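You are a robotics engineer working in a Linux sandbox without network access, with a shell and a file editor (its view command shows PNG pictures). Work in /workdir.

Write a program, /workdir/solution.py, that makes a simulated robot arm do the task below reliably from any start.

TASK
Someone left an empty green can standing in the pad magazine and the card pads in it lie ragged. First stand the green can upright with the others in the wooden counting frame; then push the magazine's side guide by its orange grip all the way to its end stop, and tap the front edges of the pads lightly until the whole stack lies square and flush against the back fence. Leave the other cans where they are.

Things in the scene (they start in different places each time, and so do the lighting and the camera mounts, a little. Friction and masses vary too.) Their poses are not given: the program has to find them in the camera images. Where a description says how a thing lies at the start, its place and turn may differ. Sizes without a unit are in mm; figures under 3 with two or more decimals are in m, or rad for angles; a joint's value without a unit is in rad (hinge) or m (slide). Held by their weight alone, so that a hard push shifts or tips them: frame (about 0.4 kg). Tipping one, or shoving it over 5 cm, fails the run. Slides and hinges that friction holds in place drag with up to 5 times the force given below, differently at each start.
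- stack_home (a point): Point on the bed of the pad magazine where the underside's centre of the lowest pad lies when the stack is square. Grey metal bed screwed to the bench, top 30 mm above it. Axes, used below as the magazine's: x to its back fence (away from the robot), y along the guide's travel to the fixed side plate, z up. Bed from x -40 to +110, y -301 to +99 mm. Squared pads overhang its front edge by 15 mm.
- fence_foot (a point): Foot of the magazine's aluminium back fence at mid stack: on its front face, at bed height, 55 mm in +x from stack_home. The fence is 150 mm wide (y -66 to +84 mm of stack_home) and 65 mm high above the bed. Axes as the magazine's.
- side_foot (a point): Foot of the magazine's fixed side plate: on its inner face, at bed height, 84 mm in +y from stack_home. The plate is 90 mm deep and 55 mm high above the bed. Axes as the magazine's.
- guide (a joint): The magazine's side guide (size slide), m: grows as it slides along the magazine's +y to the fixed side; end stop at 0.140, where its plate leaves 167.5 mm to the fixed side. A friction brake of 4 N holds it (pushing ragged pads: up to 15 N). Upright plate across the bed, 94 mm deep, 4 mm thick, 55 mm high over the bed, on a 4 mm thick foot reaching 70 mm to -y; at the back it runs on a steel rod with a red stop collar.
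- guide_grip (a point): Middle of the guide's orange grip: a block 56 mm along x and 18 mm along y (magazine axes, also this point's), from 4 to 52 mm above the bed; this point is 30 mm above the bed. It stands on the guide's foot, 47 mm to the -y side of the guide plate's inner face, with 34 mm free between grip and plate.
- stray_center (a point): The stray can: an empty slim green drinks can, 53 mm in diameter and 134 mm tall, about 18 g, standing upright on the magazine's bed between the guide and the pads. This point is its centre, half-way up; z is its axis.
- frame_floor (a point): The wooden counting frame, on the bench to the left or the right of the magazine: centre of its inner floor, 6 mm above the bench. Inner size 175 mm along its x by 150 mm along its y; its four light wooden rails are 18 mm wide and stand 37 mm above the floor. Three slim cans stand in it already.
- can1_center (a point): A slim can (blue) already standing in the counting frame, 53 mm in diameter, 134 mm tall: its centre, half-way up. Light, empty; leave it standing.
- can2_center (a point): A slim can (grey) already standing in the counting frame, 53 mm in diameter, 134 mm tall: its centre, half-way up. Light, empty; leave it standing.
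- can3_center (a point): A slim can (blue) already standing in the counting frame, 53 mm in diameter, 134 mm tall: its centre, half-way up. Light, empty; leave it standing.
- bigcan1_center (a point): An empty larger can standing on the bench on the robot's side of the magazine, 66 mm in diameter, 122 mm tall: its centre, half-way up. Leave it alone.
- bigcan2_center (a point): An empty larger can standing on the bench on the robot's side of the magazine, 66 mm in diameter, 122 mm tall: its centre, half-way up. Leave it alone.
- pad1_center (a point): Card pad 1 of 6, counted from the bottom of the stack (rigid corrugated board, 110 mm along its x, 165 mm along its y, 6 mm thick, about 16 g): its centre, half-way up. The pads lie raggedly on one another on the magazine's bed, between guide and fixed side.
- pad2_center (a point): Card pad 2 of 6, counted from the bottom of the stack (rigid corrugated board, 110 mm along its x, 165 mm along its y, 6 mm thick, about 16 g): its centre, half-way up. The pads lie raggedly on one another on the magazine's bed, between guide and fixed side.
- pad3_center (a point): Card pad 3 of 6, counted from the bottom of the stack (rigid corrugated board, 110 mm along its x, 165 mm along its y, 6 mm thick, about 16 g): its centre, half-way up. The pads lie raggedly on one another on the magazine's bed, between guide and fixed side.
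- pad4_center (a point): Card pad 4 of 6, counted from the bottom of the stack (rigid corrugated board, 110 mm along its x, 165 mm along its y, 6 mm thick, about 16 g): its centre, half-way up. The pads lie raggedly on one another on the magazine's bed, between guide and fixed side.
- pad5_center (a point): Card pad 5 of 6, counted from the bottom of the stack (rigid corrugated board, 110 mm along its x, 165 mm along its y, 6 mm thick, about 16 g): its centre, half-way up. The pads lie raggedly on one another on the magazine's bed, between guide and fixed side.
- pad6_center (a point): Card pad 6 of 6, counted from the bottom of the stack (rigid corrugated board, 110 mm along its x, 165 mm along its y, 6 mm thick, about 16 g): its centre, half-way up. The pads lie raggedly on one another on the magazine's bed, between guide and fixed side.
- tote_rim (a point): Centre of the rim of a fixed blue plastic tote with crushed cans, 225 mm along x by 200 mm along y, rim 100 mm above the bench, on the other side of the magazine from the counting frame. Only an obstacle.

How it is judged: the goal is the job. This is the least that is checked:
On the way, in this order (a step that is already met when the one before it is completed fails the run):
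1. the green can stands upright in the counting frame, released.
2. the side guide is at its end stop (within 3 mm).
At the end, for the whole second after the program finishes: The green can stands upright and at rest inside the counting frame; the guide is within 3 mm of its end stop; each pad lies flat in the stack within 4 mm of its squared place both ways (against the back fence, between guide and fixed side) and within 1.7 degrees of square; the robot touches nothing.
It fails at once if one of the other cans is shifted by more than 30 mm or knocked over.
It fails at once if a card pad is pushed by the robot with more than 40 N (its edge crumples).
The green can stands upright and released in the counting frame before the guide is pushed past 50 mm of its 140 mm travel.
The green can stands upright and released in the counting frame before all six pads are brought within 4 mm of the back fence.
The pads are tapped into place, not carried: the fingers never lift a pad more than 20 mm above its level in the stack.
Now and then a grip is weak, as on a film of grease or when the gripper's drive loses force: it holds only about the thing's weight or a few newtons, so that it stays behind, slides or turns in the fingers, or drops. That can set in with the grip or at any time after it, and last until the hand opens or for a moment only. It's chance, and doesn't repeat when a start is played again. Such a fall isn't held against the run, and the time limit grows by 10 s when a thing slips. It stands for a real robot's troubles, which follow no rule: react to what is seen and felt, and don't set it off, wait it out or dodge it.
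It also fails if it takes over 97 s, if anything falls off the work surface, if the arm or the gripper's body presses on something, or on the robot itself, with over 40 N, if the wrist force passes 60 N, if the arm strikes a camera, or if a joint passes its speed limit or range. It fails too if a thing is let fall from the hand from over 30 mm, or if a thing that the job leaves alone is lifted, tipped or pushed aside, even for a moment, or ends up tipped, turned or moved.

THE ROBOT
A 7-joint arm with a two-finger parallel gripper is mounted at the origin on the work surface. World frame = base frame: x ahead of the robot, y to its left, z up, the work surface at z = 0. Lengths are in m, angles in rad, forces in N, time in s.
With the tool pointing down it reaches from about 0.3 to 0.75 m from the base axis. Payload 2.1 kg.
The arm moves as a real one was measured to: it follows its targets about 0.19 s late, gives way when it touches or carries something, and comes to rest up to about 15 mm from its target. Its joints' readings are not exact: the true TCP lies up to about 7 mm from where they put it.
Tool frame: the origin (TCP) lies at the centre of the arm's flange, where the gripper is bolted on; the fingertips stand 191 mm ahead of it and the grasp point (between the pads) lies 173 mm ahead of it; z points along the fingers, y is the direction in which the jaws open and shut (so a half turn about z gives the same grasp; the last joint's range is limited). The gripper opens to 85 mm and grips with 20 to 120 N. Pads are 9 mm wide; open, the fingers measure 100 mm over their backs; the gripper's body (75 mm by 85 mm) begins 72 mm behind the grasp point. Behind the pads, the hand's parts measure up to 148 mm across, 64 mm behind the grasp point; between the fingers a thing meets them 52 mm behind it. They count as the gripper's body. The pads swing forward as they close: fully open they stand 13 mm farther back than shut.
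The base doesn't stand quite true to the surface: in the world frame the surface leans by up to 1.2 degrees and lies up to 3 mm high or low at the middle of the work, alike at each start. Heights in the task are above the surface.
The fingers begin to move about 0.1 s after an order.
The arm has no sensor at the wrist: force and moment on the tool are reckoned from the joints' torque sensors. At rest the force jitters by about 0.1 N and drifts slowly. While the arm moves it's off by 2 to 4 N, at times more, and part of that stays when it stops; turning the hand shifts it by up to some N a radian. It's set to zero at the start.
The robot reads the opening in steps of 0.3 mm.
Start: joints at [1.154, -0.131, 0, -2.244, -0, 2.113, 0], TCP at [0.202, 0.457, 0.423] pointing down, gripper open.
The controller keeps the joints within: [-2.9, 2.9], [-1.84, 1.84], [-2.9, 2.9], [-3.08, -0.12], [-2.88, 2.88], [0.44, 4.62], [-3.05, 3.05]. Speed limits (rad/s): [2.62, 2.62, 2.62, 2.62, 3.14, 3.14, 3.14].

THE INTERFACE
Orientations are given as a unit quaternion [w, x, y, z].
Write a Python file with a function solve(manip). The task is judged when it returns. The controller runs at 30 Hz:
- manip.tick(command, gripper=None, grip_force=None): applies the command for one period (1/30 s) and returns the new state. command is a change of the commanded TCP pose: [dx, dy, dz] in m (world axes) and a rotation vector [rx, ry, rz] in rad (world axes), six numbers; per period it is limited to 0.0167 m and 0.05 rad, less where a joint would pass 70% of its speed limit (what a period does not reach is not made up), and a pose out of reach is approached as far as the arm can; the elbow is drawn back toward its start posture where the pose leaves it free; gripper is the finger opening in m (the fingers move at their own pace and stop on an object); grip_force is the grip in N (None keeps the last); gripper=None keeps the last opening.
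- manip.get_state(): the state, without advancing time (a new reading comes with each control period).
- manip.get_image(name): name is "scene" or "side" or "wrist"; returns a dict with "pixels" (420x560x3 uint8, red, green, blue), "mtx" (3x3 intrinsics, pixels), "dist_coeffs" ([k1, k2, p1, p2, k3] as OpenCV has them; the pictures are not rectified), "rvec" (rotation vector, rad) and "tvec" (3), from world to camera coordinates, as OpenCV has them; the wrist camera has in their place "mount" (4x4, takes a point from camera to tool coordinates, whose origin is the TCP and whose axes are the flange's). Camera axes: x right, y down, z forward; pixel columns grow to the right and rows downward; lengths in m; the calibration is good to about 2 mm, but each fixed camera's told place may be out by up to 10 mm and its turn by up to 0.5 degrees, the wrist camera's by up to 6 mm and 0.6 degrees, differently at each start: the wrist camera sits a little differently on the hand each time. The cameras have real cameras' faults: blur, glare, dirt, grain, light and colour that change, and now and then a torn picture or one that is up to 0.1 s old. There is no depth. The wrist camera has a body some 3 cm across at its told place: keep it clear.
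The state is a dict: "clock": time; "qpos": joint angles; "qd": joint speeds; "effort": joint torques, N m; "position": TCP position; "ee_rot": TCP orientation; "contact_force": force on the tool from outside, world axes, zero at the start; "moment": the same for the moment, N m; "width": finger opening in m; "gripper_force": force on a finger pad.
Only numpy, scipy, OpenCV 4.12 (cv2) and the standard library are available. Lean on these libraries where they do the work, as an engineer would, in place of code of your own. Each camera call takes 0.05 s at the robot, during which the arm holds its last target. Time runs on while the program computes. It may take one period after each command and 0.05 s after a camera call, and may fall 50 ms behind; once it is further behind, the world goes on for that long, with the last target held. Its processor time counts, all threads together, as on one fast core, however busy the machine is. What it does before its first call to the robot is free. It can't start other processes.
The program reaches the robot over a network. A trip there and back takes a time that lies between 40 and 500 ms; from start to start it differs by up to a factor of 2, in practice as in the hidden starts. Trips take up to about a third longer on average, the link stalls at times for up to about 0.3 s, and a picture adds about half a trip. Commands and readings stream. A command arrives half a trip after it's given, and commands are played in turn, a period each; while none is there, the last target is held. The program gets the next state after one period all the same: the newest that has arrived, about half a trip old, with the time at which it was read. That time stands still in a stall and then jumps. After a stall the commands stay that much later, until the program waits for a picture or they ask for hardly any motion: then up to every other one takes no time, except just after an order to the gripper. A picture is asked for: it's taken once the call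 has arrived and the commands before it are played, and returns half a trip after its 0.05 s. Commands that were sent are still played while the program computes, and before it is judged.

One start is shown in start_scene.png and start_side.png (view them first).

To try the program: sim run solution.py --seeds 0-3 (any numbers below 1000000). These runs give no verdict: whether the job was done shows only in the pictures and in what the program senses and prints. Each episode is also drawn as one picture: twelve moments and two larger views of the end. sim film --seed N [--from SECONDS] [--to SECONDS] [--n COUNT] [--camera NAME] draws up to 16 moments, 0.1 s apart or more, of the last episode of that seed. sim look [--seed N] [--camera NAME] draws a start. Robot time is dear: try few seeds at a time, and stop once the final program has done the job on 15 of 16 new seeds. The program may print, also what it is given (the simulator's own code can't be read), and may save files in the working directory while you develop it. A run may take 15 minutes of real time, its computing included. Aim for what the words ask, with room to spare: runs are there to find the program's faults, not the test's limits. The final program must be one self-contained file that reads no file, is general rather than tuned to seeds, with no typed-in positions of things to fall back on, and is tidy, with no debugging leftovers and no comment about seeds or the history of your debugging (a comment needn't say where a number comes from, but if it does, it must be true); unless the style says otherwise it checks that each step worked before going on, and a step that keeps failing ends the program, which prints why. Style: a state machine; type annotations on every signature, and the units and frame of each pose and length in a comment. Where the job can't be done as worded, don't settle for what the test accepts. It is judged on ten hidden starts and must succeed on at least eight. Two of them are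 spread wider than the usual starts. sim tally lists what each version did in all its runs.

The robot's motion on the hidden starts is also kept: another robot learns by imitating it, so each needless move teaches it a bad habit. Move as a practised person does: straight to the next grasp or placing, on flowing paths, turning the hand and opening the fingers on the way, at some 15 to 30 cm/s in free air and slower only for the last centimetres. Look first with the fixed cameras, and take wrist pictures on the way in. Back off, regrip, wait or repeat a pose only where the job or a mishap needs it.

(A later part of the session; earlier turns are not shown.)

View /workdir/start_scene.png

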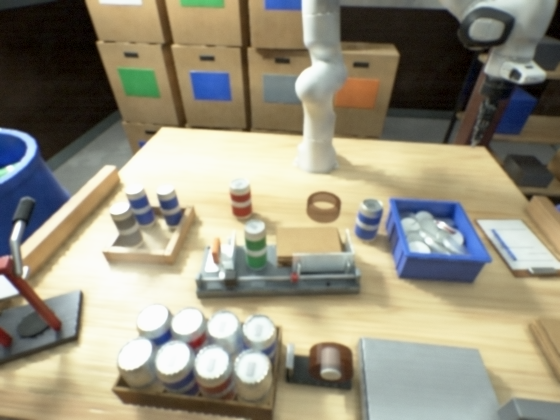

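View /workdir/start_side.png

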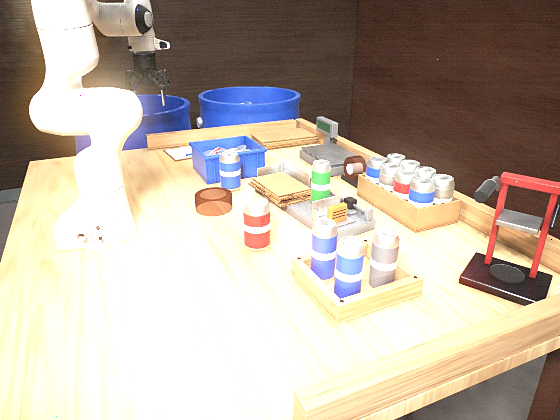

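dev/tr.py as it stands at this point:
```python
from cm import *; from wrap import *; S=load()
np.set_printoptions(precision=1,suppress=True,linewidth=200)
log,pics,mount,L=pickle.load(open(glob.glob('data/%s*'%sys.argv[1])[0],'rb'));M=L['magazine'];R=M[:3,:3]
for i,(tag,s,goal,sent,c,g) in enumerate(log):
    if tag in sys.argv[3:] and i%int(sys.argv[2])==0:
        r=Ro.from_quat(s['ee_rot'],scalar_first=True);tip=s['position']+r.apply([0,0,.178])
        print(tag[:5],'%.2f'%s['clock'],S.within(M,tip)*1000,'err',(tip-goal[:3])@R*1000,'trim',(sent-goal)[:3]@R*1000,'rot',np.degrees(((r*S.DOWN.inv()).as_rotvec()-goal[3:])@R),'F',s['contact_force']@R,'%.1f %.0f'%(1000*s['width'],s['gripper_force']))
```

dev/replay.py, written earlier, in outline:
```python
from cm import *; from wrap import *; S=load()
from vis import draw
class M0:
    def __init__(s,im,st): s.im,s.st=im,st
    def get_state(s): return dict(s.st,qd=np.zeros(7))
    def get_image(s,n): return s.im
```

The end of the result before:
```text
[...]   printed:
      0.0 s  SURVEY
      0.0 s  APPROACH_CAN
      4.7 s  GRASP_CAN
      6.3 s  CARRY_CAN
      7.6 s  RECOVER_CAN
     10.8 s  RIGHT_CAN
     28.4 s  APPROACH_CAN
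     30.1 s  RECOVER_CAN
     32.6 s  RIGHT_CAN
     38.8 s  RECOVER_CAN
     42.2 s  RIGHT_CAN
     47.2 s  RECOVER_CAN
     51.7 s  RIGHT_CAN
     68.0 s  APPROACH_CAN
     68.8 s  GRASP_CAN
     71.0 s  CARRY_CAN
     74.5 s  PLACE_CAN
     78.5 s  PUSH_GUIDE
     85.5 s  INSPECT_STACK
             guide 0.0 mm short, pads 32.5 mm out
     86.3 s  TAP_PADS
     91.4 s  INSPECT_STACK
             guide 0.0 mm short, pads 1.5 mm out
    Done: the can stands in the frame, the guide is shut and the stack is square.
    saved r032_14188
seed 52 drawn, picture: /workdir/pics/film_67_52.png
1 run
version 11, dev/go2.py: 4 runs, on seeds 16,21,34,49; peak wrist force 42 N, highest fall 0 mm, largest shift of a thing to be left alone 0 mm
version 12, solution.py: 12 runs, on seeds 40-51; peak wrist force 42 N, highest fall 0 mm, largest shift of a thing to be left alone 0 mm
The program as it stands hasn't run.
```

```bash
cd /workdir && sim film --seed 52 --from 7 --to 31 --n 16 --camera side; sim film --seed 52 --from 23.5 --to 28 --n 16 --camera wrist;  python3 dev/tr.py r032 8 right_can | cut -c1-150 | sed -n '14,115p'; sim tally | grep drop22
```

```text
picture: /workdir/pics/part_6_52.png
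picture: /workdir/pics/part_7_52.png
right 14.55 [-129.4 -188.    49.4] err [ 7.9 -3.6 24.3] trim [-20.    2.7 -15.1] rot [-12.1   3.4   7.4] F [-0.1 -0.1 -0.4] 85.1 0
right 14.82 [-132.9 -184.8   46. ] err [ 4.4 -0.4 20.9] trim [-20.3   3.8 -17.8] rot [-11.7   3.5   7.5] F [ 0.6 -0.7 -0.9] 85.1 0
right 15.08 [-134.2 -183.7   42.6] err [ 3.1  0.6 17.5] trim [-20.3   4.1 -20.6] rot [-11.4   3.6   7.5] F [1.1 0.1 0.1] 85.1 0
right 15.35 [-134.4 -183.2   39.2] err [ 2.9  1.2 14.1] trim [-20.3   4.1 -23.4] rot [-11.3   3.8   7.5] F [ 1.5 -0.8  0.1] 76.7 0
right 15.62 [-133.7 -183.8   37.8] err [ 3.6  0.6 12.5] trim [-20.3   4.  -23.3] rot [-11.4   3.6   7.5] F [1.5 1.  1.7] 48.1 30
right 15.88 [-133.5 -183.8   38.1] err [ 4.   0.4 -8.4] trim [-21.3   4.8 -16.1] rot [-11.5   3.4   7.4] F [ 2.   0.2 -0.9] 48.1 30
right 16.14 [-123.8 -185.5   67.5] err [ 14.1  -1.5 -30.9] trim [-22.2   5.8 -16. ] rot [-12.    2.6   8. ] F [ 1.6  0.4 -2.5] 48.1 30
right 16.40 [-124.7 -175.7  112.8] err [ 13.7   7.8 -38.9] trim [-22.3   6.2 -15.9] rot [-10.2   3.9   8. ] F [0.6 0.4 0. ] 48.1 30
right 16.68 [-131.1 -172.9  158.9] err [  7.8  10.3 -46.1] trim [-22.    4.9 -15.7] rot [-10.    5.5   8.3] F [ 0.7  0.9 -1.1] 48.1 30
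right 16.95 [-131.8 -176.3  216.6] err [  6.7   6.4 -37.9] trim [-21.5   3.9 -15.5] rot [-10.3   3.7   8.9] F [ 0.9  0.3 -2.1] 48.1 30
right 17.22 [-131.3 -175.7  266.7] err [-1.5  5.3 -1.6] trim [-18.7   3.2 -16.4] rot [-8.8 -2.3 11.9] F [0.1 0.3 1.2] 48.1 30
right 17.48 [-125.3 -177.7  287.9] err [-7.4  1.  19.5] trim [-17.3   2.4 -19.1] rot [-7.3 -6.8 12.5] F [ 0.6  1.3 -0.8] 48.1 30
right 17.75 [-113.4 -176.6  288.9] err [-7.5 -0.1 20.6] trim [-17.1   2.2 -19.8] rot [-3.8 -8.6 12.6] F [ 1.4  0.7 -0. ] 48.1 30
right 18.00 [-100.8 -170.8  292.5] err [-6.8  3.5 24.1] trim [-17.    1.7 -19.9] rot [ 1.1 -9.6 12.4] F [ 0.9  0.6 -1.1] 48.1 30
right 18.27 [ -85.4 -167.   297.3] err [-3.2  4.9 28.9] trim [-16.7   0.6 -20. ] rot [ 7.  -9.7 11.8] F [ 0.7  1.9 -0.1] 48.1 30
right 18.55 [ -68.  -167.3  303. ] err [ 2.2  2.4 34.6] trim [-16.5  -0.1 -20. ] rot [13.9 -9.3 11. ] F [ 0.5  2.  -0.5] 48.1 30
right 18.82 [ -52.5 -166.1  307.4] err [ 5.8  1.3 39. ] trim [-16.5  -0.1 -20. ] rot [20.9 -9.6 11.2] F [0.7 0.4 1. ] 48.1 30
right 19.07 [ -39.2 -169.1  309.1] err [ 7.2 -3.9 40.7] trim [-16.7   0.7 -20. ] rot [ 27.1 -10.6  12. ] F [ 1.1  0.7 -0.4] 48.1 30
right 19.35 [ -23.5 -168.   311.9] err [11.  -5.  43.5] trim [-17.2   2.5 -20. ] rot [ 35.4 -11.1  13. ] F [ 1.   0.7 -0.2] 48.1 30
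right 19.61 [  -9.1 -166.3  315. ] err [13.4 -5.6 46.6] trim [-17.7   4.3 -20. ] rot [ 44.1 -12.6  14.8] F [ 1.2  0.4 -0.5] 48.1 30
right 19.88 [   5.5 -165.1  318.2] err [16.3 -6.6 50.8] trim [-18.2   6.2 -20.4] rot [ 53.8 -13.9  16.9] F [ 1.5  0.3 -1.2] 48.1 30
right 20.14 [  19.1 -165.1  321. ] err [25.  -7.6 76.9] trim [-21.8   7.7 -23.9] rot [ 62.1 -11.5  16.8] F [ 0.8  1.9 -0.4] 48.1 30
right 20.42 [  25.  -166.3  305. ] err [ 30.9  -8.8 100.7] trim [-23.1   9.4 -24. ] rot [66.  -7.4 16. ] F [ 0.6 -0.1  0.1] 48.1 30
right 20.68 [  20.9 -162.4  269.4] err [ 26.8  -5.  105. ] trim [-23.6  11.1 -24. ] rot [66.3 -5.4 16.8] F [1.4 0.9 0.1] 48.1 30
right 20.95 [  21.4 -159.1  230.6] err [27.2 -1.6 98.1] trim [-24.1  13.  -24. ] rot [66.2 -4.9 17. ] F [ 1.6  1.2 -0.3] 48.1 30
right 21.22 [  20.9 -156.7  196.4] err [26.7  0.8 68.4] trim [-24.4  14.3 -24. ] rot [66.2 -4.2 17.1] F [ 0.9 -0.2 -1.1] 48.1 30
right 21.48 [  19.5 -155.   185.7] err [25.3  2.5 67.7] trim [-24.4  14.3 -24. ] rot [66.2 -3.6 17.3] F [ 1.2  0.4 -0.8] 48.1 30
right 21.75 [  20.7 -155.9  181.5] err [26.5  1.6 74.2] trim [-24.4  14.3 -24. ] rot [66.2 -4.1 17.1] F [ 1.2  0.9 -0.1] 48.1 30
right 22.01 [  20.7 -155.1  170.6] err [26.6  2.4 73.9] trim [-24.4  14.3 -24. ] rot [66.2 -4.1 17.1] F [ 1.7  0.3 -0.7] 48.1 30
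right 22.28 [  20.4 -154.2  158.6] err [26.2  3.3 72.7] trim [-24.4  14.3 -24. ] rot [66.1 -4.  17.1] F [1.4 0.4 0.5] 48.1 30
right 22.55 [  20.1 -153.2  147.9] err [26.   4.3 72.6] trim [-24.4  14.3 -24. ] rot [66.1 -4.1 17. ] F [1.6 0.3 0.8] 48.1 30
right 22.82 [  19.7 -152.3  137. ] err [25.5  5.2 72.4] trim [-24.4  14.3 -24. ] rot [66.  -4.1 16.9] F [ 1.6  0.6 -0.7] 48.1 30
right 23.08 [  19.6 -152.   126.6] err [25.5  5.5 68.3] trim [-24.4  14.3 -23.8] rot [66.1 -4.2 16.9] F [ 0.9  1.8 -0.1] 48.1 30
right 23.35 [  20.1 -151.6  118.7] err [25.9  5.9 44.4] trim [-24.4  14.3 -16. ] rot [66.4 -4.  16.8] F [1.  1.2 0.1] 48.1 30
right 23.61 [  25.2 -152.8  125. ] err [31.   4.7 19.2] trim [-24.4  14.3 -16. ] rot [66.9 -4.7 17.3] F [ 1.   0.4 -0.4] 48.1 30
right 23.88 [  30.  -154.4  155.8] err [35.9  3.4 29. ] trim [-24.4  14.2 -16. ] rot [67.2 -5.4 17.7] F [ 1.6 -0.3 -0. ] 48.1 30
right 24.15 [  32.1 -156.1  184. ] err [38.  14.5 48.2] trim [-24.4  11.3 -17.4] rot [67.1 -5.9 17.7] F [ 2.  -0.1  1.9] 48.1 30
right 24.41 [  30.  -163.6  192.6] err [36.  31.4 46.7] trim [-24.    9.  -18.4] rot [67.3 -6.  17.6] F [1.2 1.5 0.3] 73.9 0
right 24.68 [  27.  -190.4  202.9] err [33.1 24.8 41.4] trim [-23.4   7.7 -17.1] rot [67.5 -6.1 17.3] F [2.4 0.8 0.7] 73.9 0
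right 24.94 [  27.1 -213.8  219. ] err [33.3  4.2 21.8] trim [-23.2   9.4 -16. ] rot [67.6 -6.1 17.1] F [ 1.  -0.1  0.7] 73.9 0
right 25.22 [  31.  -219.8  248.7] err [37.1 -4.5 33.2] trim [-23.7  12.3 -16.1] rot [67.1 -2.4 13.3] F [1.3 0.5 1.3] 73.9 0
right 25.48 [  27.5 -215.8  274.4] err [33.6 -5.5 58. ] trim [-24.2  16.1 -16.9] rot [62.1  1.6  7.3] F [ 1.3 -1.4  0.2] 73.9 0
right 25.75 [  22.8 -199.9  275.3] err [28.9  5.5 58.2] trim [-24.4  17.7 -17.9] rot [53.   4.6  4.1] F [ 1.8 -0.3  0.9] 73.9 0
right 26.02 [  17.7 -186.8  273.6] err [23.7 13.6 55.8] trim [-24.1  17.  -18.6] rot [43.7  7.   1.2] F [ 1.  -0.2  0.8] 73.9 0
right 26.27 [  13.6 -179.8  271.7] err [19.7 15.7 53.3] trim [-23.6  15.2 -19. ] rot [35.5  9.1 -1.6] F [ 2.6  0.1 -0.6] 73.9 0
right 26.55 [  10.2 -174.7  267.4] err [16.2 15.7 48.4] trim [-23.1  13.4 -19.2] rot [28.  10.5 -2.9] F [ 1.3 -0.7  0.7] 73.9 0
right 26.82 [   5.1 -170.7  263.8] err [11.1 14.8 44. ] trim [-22.6  11.5 -19.3] rot [21.4 12.5 -3.7] F [2.2 0.3 0.2] 73.9 0
right 27.08 [   1.7 -168.5  265.7] err [ 7.7 12.  45.3] trim [-22.1   9.5 -19.4] rot [15.4 13.7 -4.4] F [0.7 2.1 0.6] 73.9 0
right 27.34 [   0.6 -166.3  263.8] err [ 6.6  9.2 42.8] trim [-21.6   7.6 -19.4] rot [10.5 14.  -5.4] F [1.1 0.4 0.9] 73.9 0
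right 27.62 [  -2.4 -164.4  260.2] err [ 3.5  6.2 38.5] trim [-21.1   5.7 -19.4] rot [ 6.1 13.8 -5.6] F [ 1.1 -0.1  1.5] 73.9 0
right 27.88 [  -5.2 -164.1  257.3] err [ 0.7  1.5 34.9] trim [-20.6   3.8 -19.5] rot [ 2.6 13.7 -6.2] F [0.1 1.1 1.3] 73.9 0
right 28.13 [  -7.5 -165.5  254.3] err [-1.6 -3.4 31.5] trim [-20.2   2.5 -19.5] rot [ 0.1 12.  -4.4] F [ 0.5 -0.5  1.1] 73.9 0
right 32.98 [ -78.2 -154.6  230.7] err [-2.7 -6.9  0.2] trim [-3.8  0.8  0.4] rot [-1.6  0.2  0.2] F [ 0.3 -0.3 -1.1] 85.1 0
right 33.25 [ -77.1 -153.4  231.2] err [-4.8 -1.2 -1.3] trim [-1.4  0.5  1.3] rot [-1.4  0.3 -7.4] F [ 1.7  0.4 -0.6] 85.1 0
right 33.52 [ -74.  -156.   232.6] err [-6.1  2.7 -2.6] trim [ 1.2 -1.1  2.4] rot [ -0.5   0.3 -11.6] F [ 0.3  0.4 -0.8] 85.1 0
right 33.77 [ -70.4 -162.6  235.6] err [-7.   2.5 -2.3] trim [2.8 0.2 2.7] rot [  0.3   0.3 -13.5] F [-1.1 -0.4  0.4] 85.1 0
right 34.04 [ -66.4 -164.1  239.2] err [-7.4  7.5 -1.5] trim [3.5 1.3 2.4] rot [  0.8   0.2 -15.9] F [ 0.6 -0.5 -1.3] 85.1 0
right 34.32 [ -60.2 -168.   241.9] err [-5.7 10.  -1.5] trim [3.8 1.4 1.9] rot [  1.2   0.1 -15.8] F [ 0.8 -0.5 -1.2] 85.1 0
right 34.58 [ -54.2 -173.3  243.7] err [-4.1 11.3 -2.4] trim [3.6 1.  1.5] rot [  1.3   0.1 -15.9] F [-0.1  0.8 -0.8] 85.1 0
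right 34.85 [ -48.  -179.1  245.5] err [-2.2 11.5 -1.9] trim [3.2 0.3 0.8] rot [  1.3  -0.1 -15.3] F [ 0.1 -0.5 -0. ] 85.1 0
right 35.12 [ -42.  -185.6  246.7] err [ 2.2  5.9 16.7] trim [ 0.6  1.7 -3.8] rot [ 1.3 -0.5 -7.7] F [-0.6  0.6 -1. ] 85.1 0
right 35.37 [ -43.2 -188.6  236.6] err [ 0.7  1.3 33.2] trim [-1.4  2.1 -3.6] rot [ 1.8  0.5 -1.9] F [ 0.6 -0.   0.5] 85.1 0
right 35.65 [ -44.5 -187.8  209.3] err [-0.8  0.6 32.5] trim [-1.5  1.4 -3.6] rot [ 2.   1.6 -0.7] F [ 1.3 -0.9 -0.4] 85.1 0
right 35.92 [ -44.6 -186.8  181.9] err [-1.3 -0.  31.7] trim [-1.3  0.7 -3.4] rot [ 1.6  1.9 -0.1] F [ 0.1 -1.1  0.3] 85.1 0
right 36.18 [ -44.4 -185.8  155.8] err [-1.3 -0.6 32.2] trim [-1.1  0.3 -3.2] rot [1.3 1.9 0.3] F [0.4 0.1 0.2] 85.1 0
right 36.44 [ -44.  -184.1  130.5] err [-1.2 -0.2 30.5] trim [-0.8 -0.1 -3.2] rot [1.3 1.6 0.4] F [ 0.5 -0.8 -0.2] 85.1 0
right 36.72 [ -43.9 -182.9  104.5] err [-1.1  0.7  9.6] trim [-0.5 -0.6 -3.2] rot [1.6 1.3 0.3] F [-0.1  1.1  0.1] 85.1 0
right 36.98 [ -44.1 -182.9   91.6] err [-1.3  0.7 -3.3] trim [-0.1 -0.9 -3. ] rot [1.9 1.4 0.2] F [ 0.7 -0.3  0. ] 85.1 0
right 37.25 [ -43.6 -183.5   91.3] err [-0.8  0.1 -3.6] trim [ 0.2 -1.1 -1.7] rot [1.9 1.3 0.1] F [0.3 0.3 0.7] 59.2 0
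right 37.52 [ -43.1 -183.7   91.5] err [-0.3 -0.  -5.5] trim [ 0.4 -1.1  0.6] rot [1.9 1.1 0. ] F [-0.7 -0.3  0.7] 19.2 0
right 37.78 [ -42.8 -183.9   91.7] err [  0.3   1.5 -33.2] trim [ 0.4 -1.5  8.6] rot [ 1.9  1.1 -0. ] F [-0.9 -0.5  0.4] 32.5 0
right 38.05 [ -37.3 -184.4  110.3] err [  6.3   3.3 -54.5] trim [-0.1 -1.4  9.3] rot [ 1.6  0.1 -0.1] F [ 0.9  0.9 -0.4] 72.6 0
right 38.31 [ -35.1 -184.   153.4] err [  8.8   6.  -51.3] trim [-1.7 -1.7  9.3] rot [ 2.2 -0.7 -0.1] F [ 0.7 -1.5 -0.7] 85.1 0
right 38.58 [ -37.4 -186.   197. ] err [  6.9   6.2 -43.9] trim [-3.4 -2.5 10.2] rot [ 2.4 -0.9  0.4] F [ 1.  -0.5 -0.2] 85.1 0
right 38.84 [ -40.1 -187.7  222.7] err [  4.3   5.  -26.9] trim [-5.1 -3.5 10.2] rot [ 2.4 -0.8  0.7] F [ 0.9 -0.2 -1.4] 85.1 0
right 42.54 [-154.4 -148.   231.4] err [-2.8 -5.2  1.3] trim [-10.5  -0.5   2.4] rot [-0.   0.3 -0.4] F [ 0.8  0.2 -0.7] 85.1 0
right 42.80 [-155.3 -146.5  230.8] err [-1.4  6.4  6.7] trim [-8.4 -2.9  0.6] rot [-0.3  2.9 -6.6] F [ 1.3  1.1 -0.5] 85.1 0
right 43.08 [-156.1 -158.2  224.1] err [ 1.8 11.4  9.9] trim [-6.  -2.9  0.7] rot [ -1.    5.4 -11.5] F [ 0.1  1.5 -0.2] 85.1 0
right 43.34 [-157.8 -176.5  213.9] err [4.  9.9 9.7] trim [-5.6 -1.4  0.9] rot [ -0.8   5.9 -12.7] F [ 0.2  0.5 -0.5] 85.1 0
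right 43.60 [-162.3 -193.   204.9] err [ 3.4 10.2 10.7] trim [-5.4  0.3  1.1] rot [  0.1   6.2 -13.2] F [ 0.6 -0.6 -0.2] 85.1 0
right 43.87 [-168.5 -209.1  195.3] err [ 1.2 11.  11.1] trim [-5.   2.   1.2] rot [  2.    6.5 -13.1] F [0.  0.6 0.9] 85.1 0
right 44.14 [-174.8 -223.7  186.1] err [-1.2 13.2 11.9] trim [-4.1  3.5  1.2] rot [  4.7   6.8 -12.7] F [-0.3  0.1  0.8] 85.1 0
right 44.41 [-179.1 -232.   176.7] err [-1.6 21.5 12.5] trim [-2.9  3.9  0.9] rot [  7.6   6.4 -12.8] F [ 0.4 -0.5 -0.4] 85.1 0
right 44.67 [-179.7 -243.9  167.3] err [-1.  14.7 18.1] trim [-1.4  5.  -1.4] rot [11.1  5.7 -9.3] F [ 1.4 -0.  -1.5] 85.1 0
right 44.94 [-180.3 -250.6  150.7] err [-4.5 -4.5 24.1] trim [-0.2  5.8 -1.4] rot [14.1  6.  -3.1] F [ 1.  -0.7 -0.4] 85.1 0
right 45.21 [-177.1 -237.5  131.5] err [-4.5 -4.8 27.7] trim [ 0.6  4.  -2.4] rot [15.6  7.3 -1.4] F [ 0.1 -0.3 -0.2] 85.1 0
right 45.48 [-171.6 -225.8  108.4] err [-2.1 -6.4 27.5] trim [ 0.6  1.9 -3.7] rot [15.8  7.6 -1.2] F [-0.4 -0.4  0.3] 85.1 0
right 45.74 [-167.  -211.9   85.9] err [-0.5 -5.9 27.9] trim [ 0.2 -0.  -5.2] rot [16.2  6.9 -1.3] F [0.2 0.  5.2] 85.1 2
right 46.01 [-148.8 -193.9   76.5] err [16.8  8.2 25.3] trim [-1.3 -3.2 -6.3] rot [16.5  3.3 -1.1] F [-0.7  1.5 22.4] 85.1 0
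right 46.27 [-146.9 -192.5   67.3] err [21.9 23.5 -7.8] trim [-3.9 -9.8 -2.8] rot [16.   4.2 -0.5] F [ 0.6  1.8 -1.2] 85.1 0
right 46.54 [-171.9 -225.8   63.4] err [  1.5  10.3 -46.1] trim [-4.8 -9.7 -2.9] rot [14.6 10.2 -0.8] F [ 0.5 -1.8 -1.1] 85.1 0
right 46.81 [-177.  -246.1   94.5] err [  1.    9.5 -48.6] trim [-3.6 -7.5 -1.2] rot [15.  10.2 -1.4] F [ 0.5 -0.2 -0.8] 85.1 0
right 47.08 [-177.1 -262.9  132.9] err [  2.8   1.2 -24.9] trim [-2.8 -5.   0.9] rot [15.1  8.5 -1.8] F [ 0.1 -1.  -0.6] 85.1 0
right 52.07 [-156.4 -141.5  229.4] err [-4.6  2.4 -0.1] trim [-1.1  2.8  0.9] rot [ 0.4  0.3 -1.7] F [-0.4 -0.4 -0.9] 85.1 0
right 52.33 [-156.4 -142.9  229.9] err [-1.3 14.1  8.1] trim [-1.  -3.  -1.5] rot [-0.6  3.5 -9.6] F [-1.3 -0.1 -0.6] 85.1 0
right 52.60 [-150.8 -155.7  225.8] err [ 8.3 18.  13.8] trim [-0.8 -3.4 -0.7] rot [ -1.4   5.4 -14.9] F [-0.6  0.5  0.7] 85.1 0
right 52.86 [-152.4 -175.6  212.7] err [10.8 14.9 10.5] trim [-1.7 -2.1 -0.3] rot [ -1.    6.6 -16. ] F [ 0.9  0.8 -0.8] 85.1 0
right 53.13 [-158.3 -193.5  203.6] err [ 8.9 13.8 11.2] trim [-2.6 -0.7  0.3] rot [ -0.    6.8 -15.7] F [ 0.5 -0.1  0.5] 85.1 0
right 53.40 [-165.6 -209.7  194.9] err [ 5.7 14.3 12.4] trim [-2.9  0.9  0.6] rot [  1.8   7.1 -15.6] F [0.  0.7 1. ] 85.1 0
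right 53.67 [-172.5 -223.4  187.1] err [ 2.8 17.4 14.3] trim [-2.7  2.4  0.7] rot [  4.3   7.3 -15.5] F [ 0.2 -0.7  0.5] 85.1 0
right 53.92 [-178.  -233.8  177.8] err [ 1.1 22.7 15.3] trim [-2.   3.2  0.1] rot [  6.6   7.2 -15.5] F [ 0.4 -1.2 -0.2] 85.1 0
right 54.19 [-182.7 -247.2  166.7] err [-3.9  7.6 22.2] trim [ 0.1  6.3 -1.8] rot [ 9.8  6.3 -9.1] F [ 0.3  0.6 -0.7] 85.1 0
version 7, dev/drop22.py: 2 runs, on seeds 10,52; peak wrist force 39 N, highest fall 50 mm, largest shift of a thing to be left alone 30 mm
```

View /workdir/pics/part_6_52.png

```bash
cd /workdir && python3 - <<'E'
import sys;sys.path.insert(0,'dev')
from replay import *
np.set_printoptions(precision=2,suppress=True,linewidth=200)
log,pics,mount,L=pickle.load(open(glob.glob('data/r032*')[0],'rb'))
for i,(tag,s,goal,sent,c,g) in enumerate(log):
    if tag=='right_can' and s['clock']<22 and i%12==0: print('%.1f'%s['clock'],np.array(s['qpos']),np.array(s['qd']),goal[3:])
out=[]
for p in pics:
    if p[0]=='recover_can' and p[1]=='wrist':
        a,v=wv(p,mount);c=S.find_fallen_can(v);v.pixels=np.uint8(np.clip(v.pixels*(220/np.percentile(v.pixels,97)),0,255));print(S.within(L['magazine'],c[:3,3]),c[:3,2]);out.append(cv2.resize(draw(v,S.apply(c,np.concatenate([S.arc(.0265,z) for z in (0,.09,.134)]))),None,fx=.7,fy=.7,interpolation=cv2.INTER_AREA))
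cv2.imwrite('pics/a.png',grid(out,2))
E
```

View /workdir/pics/a.png

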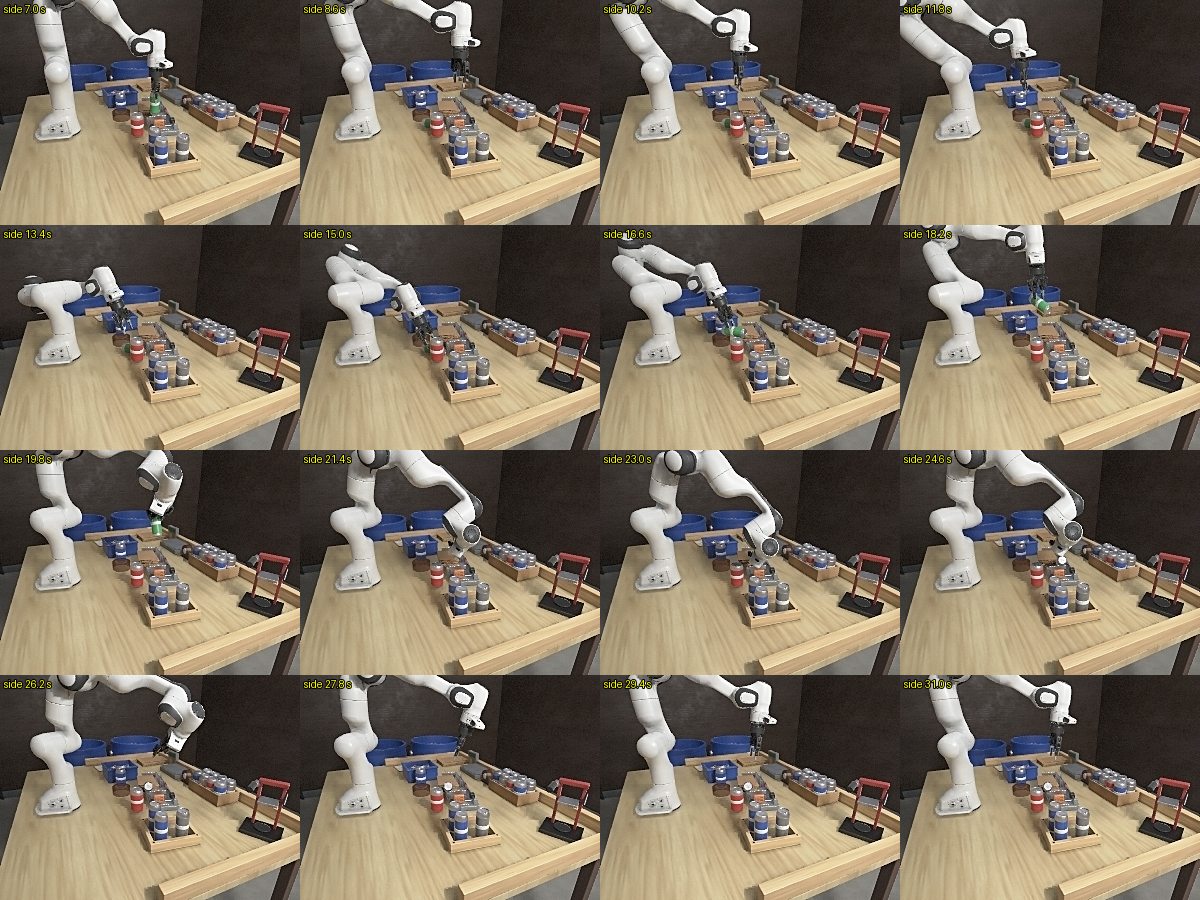

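```text
11.3 [-0.25 -0.63 -0.   -2.72 -0.01  2.07  0.01] [-0.   -0.01 -0.   -0.08  0.04  0.17  0.11] [ 0.   -0.07 -0.34]
11.8 [-0.26 -0.74  0.06 -2.88  0.02  2.25  0.18] [-0.01 -0.55  0.36 -0.64  0.12  0.51  0.69] [ 0.   -0.27 -0.56]
12.1 [-0.47 -1.    0.51 -3.03  0.49  2.28  0.13] [-1.2  -0.9   1.75 -0.02  2.03 -0.65 -0.95] [ 0.   -0.47 -0.78]
12.5 [-0.85 -1.46  1.08 -3.04  1.13  1.78 -0.11] [-0.5  -1.19  1.06 -0.04  1.   -0.75 -0.11] [ 0.   -0.56 -0.88]
12.9 [-0.91 -1.76  1.35 -3.06  1.38  1.75 -0.12] [-0.08 -0.13  0.5  -0.05  0.54 -0.   -0.05] [ 0.   -0.56 -0.88]
13.3 [-0.94 -1.76  1.55 -3.07  1.59  1.8  -0.13] [-0.05  0.21  0.42  0.    0.39  0.49 -0.04] [ 0.   -0.56 -0.88]
13.8 [-1.   -1.57  1.69 -3.05  1.74  2.04 -0.19] [-0.3   0.58  0.32  0.12  0.4   0.62 -0.24] [ 0.   -0.56 -0.88]
14.2 [-1.14 -1.38  1.8  -2.99  1.88  2.25 -0.29] [-0.27  0.38  0.16  0.12  0.2   0.43 -0.19] [ 0.   -0.56 -0.88]
14.6 [-1.18 -1.24  1.82 -2.97  1.91  2.4  -0.33] [-0.    0.31  0.01 -0.    0.04  0.3  -0.08] [ 0.   -0.56 -0.88]
14.9 [-1.19 -1.14  1.82 -2.97  1.93  2.49 -0.37] [-0.08  0.22  0.02  0.03  0.05  0.2  -0.12] [ 0.   -0.56 -0.88]
15.3 [-1.23 -1.07  1.83 -2.96  1.95  2.56 -0.41] [-0.09  0.14  0.04  0.04  0.05  0.13 -0.1 ] [ 0.   -0.56 -0.88]
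15.8 [-1.26 -1.02  1.84 -2.95  1.96  2.61 -0.45] [-0.04  0.1   0.    0.02 -0.    0.1  -0.05] [ 0.   -0.56 -0.88]
16.1 [-1.2  -0.96  1.71 -2.96  1.79  2.67 -0.4 ] [ 0.6   0.28 -1.09 -0.19 -1.27  0.18  0.61] [ 0.   -0.56 -0.88]
16.6 [-0.93 -1.05  1.28 -3.04  1.33  2.49 -0.15] [ 0.27 -0.84 -0.72 -0.04 -0.89 -0.89  0.4 ] [ 0.   -0.56 -0.88]
16.9 [-0.91 -1.32  1.   -3.    1.02  2.2  -0.07] [-0.07 -0.41 -0.64  0.23 -0.64 -0.54  0.07] [ 0.   -0.55 -0.88]
17.3 [-1.   -1.37  0.83 -2.87  0.84  2.03 -0.03] [-0.36  0.2  -0.16  0.42 -0.33 -0.32  0.24] [ 0.   -0.37 -0.99]
17.8 [-1.1  -1.14  0.8  -2.71  0.71  1.98  0.11] [-0.11  0.72 -0.14  0.4  -0.34 -0.13  0.46] [ 0.   -0.16 -1.12]
18.1 [-1.12 -0.84  0.73 -2.53  0.59  1.91  0.31] [-0.    0.77 -0.19  0.44 -0.26 -0.19  0.49] [ 0.    0.06 -1.24]
18.6 [-1.11 -0.55  0.64 -2.37  0.52  1.83  0.48] [ 0.13  0.66 -0.28  0.38 -0.07 -0.2   0.4 ] [ 0.    0.27 -1.37]
18.9 [-1.03 -0.32  0.52 -2.23  0.52  1.75  0.62] [ 0.19  0.5  -0.33  0.3   0.02 -0.19  0.28] [ 0.    0.49 -1.5 ]
19.4 [-0.97 -0.15  0.39 -2.13  0.6   1.68  0.7 ] [ 0.12  0.34 -0.28  0.18  0.32 -0.16  0.12] [ 0.    0.7  -1.63]
19.7 [-0.94 -0.04  0.3  -2.09  0.74  1.62  0.72] [ 0.04  0.24 -0.2   0.06  0.41 -0.12  0.02] [ 0.    0.92 -1.75]
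20.1 [-0.94  0.04  0.24 -2.08  0.91  1.58  0.73] [ 0.    0.21 -0.12 -0.    0.38 -0.07 -0.  ] [ 0.    1.05 -1.83]
20.6 [-0.93  0.14  0.21 -2.1   0.97  1.58  0.67] [ 0.04  0.24 -0.02 -0.09 -0.    0.11 -0.22] [ 0.    1.05 -1.83]
20.9 [-0.91  0.24  0.21 -2.13  0.97  1.66  0.59] [ 0.04  0.27 -0.   -0.03  0.    0.19 -0.2 ] [ 0.    1.05 -1.83]
21.4 [-0.9   0.32  0.21 -2.13  0.97  1.7   0.53] [ 0.01  0.08 -0.    0.    0.    0.02 -0.05] [ 0.    1.05 -1.83]
21.8 [-0.9   0.33  0.21 -2.13  0.97  1.72  0.52] [-0.    0.06  0.01  0.   -0.    0.06 -0.04] [ 0.    1.05 -1.83]
[-0.07 -0.24  0.03] [-0.64  0.77 -0.04]
[-0.03 -0.1   0.06] [-0.37 -0.81  0.45]
[-0.14 -0.1   0.03] [-0.47 -0.89 -0.02]
[-0.14 -0.1   0.03] [-0.47 -0.88 -0.  ]
```

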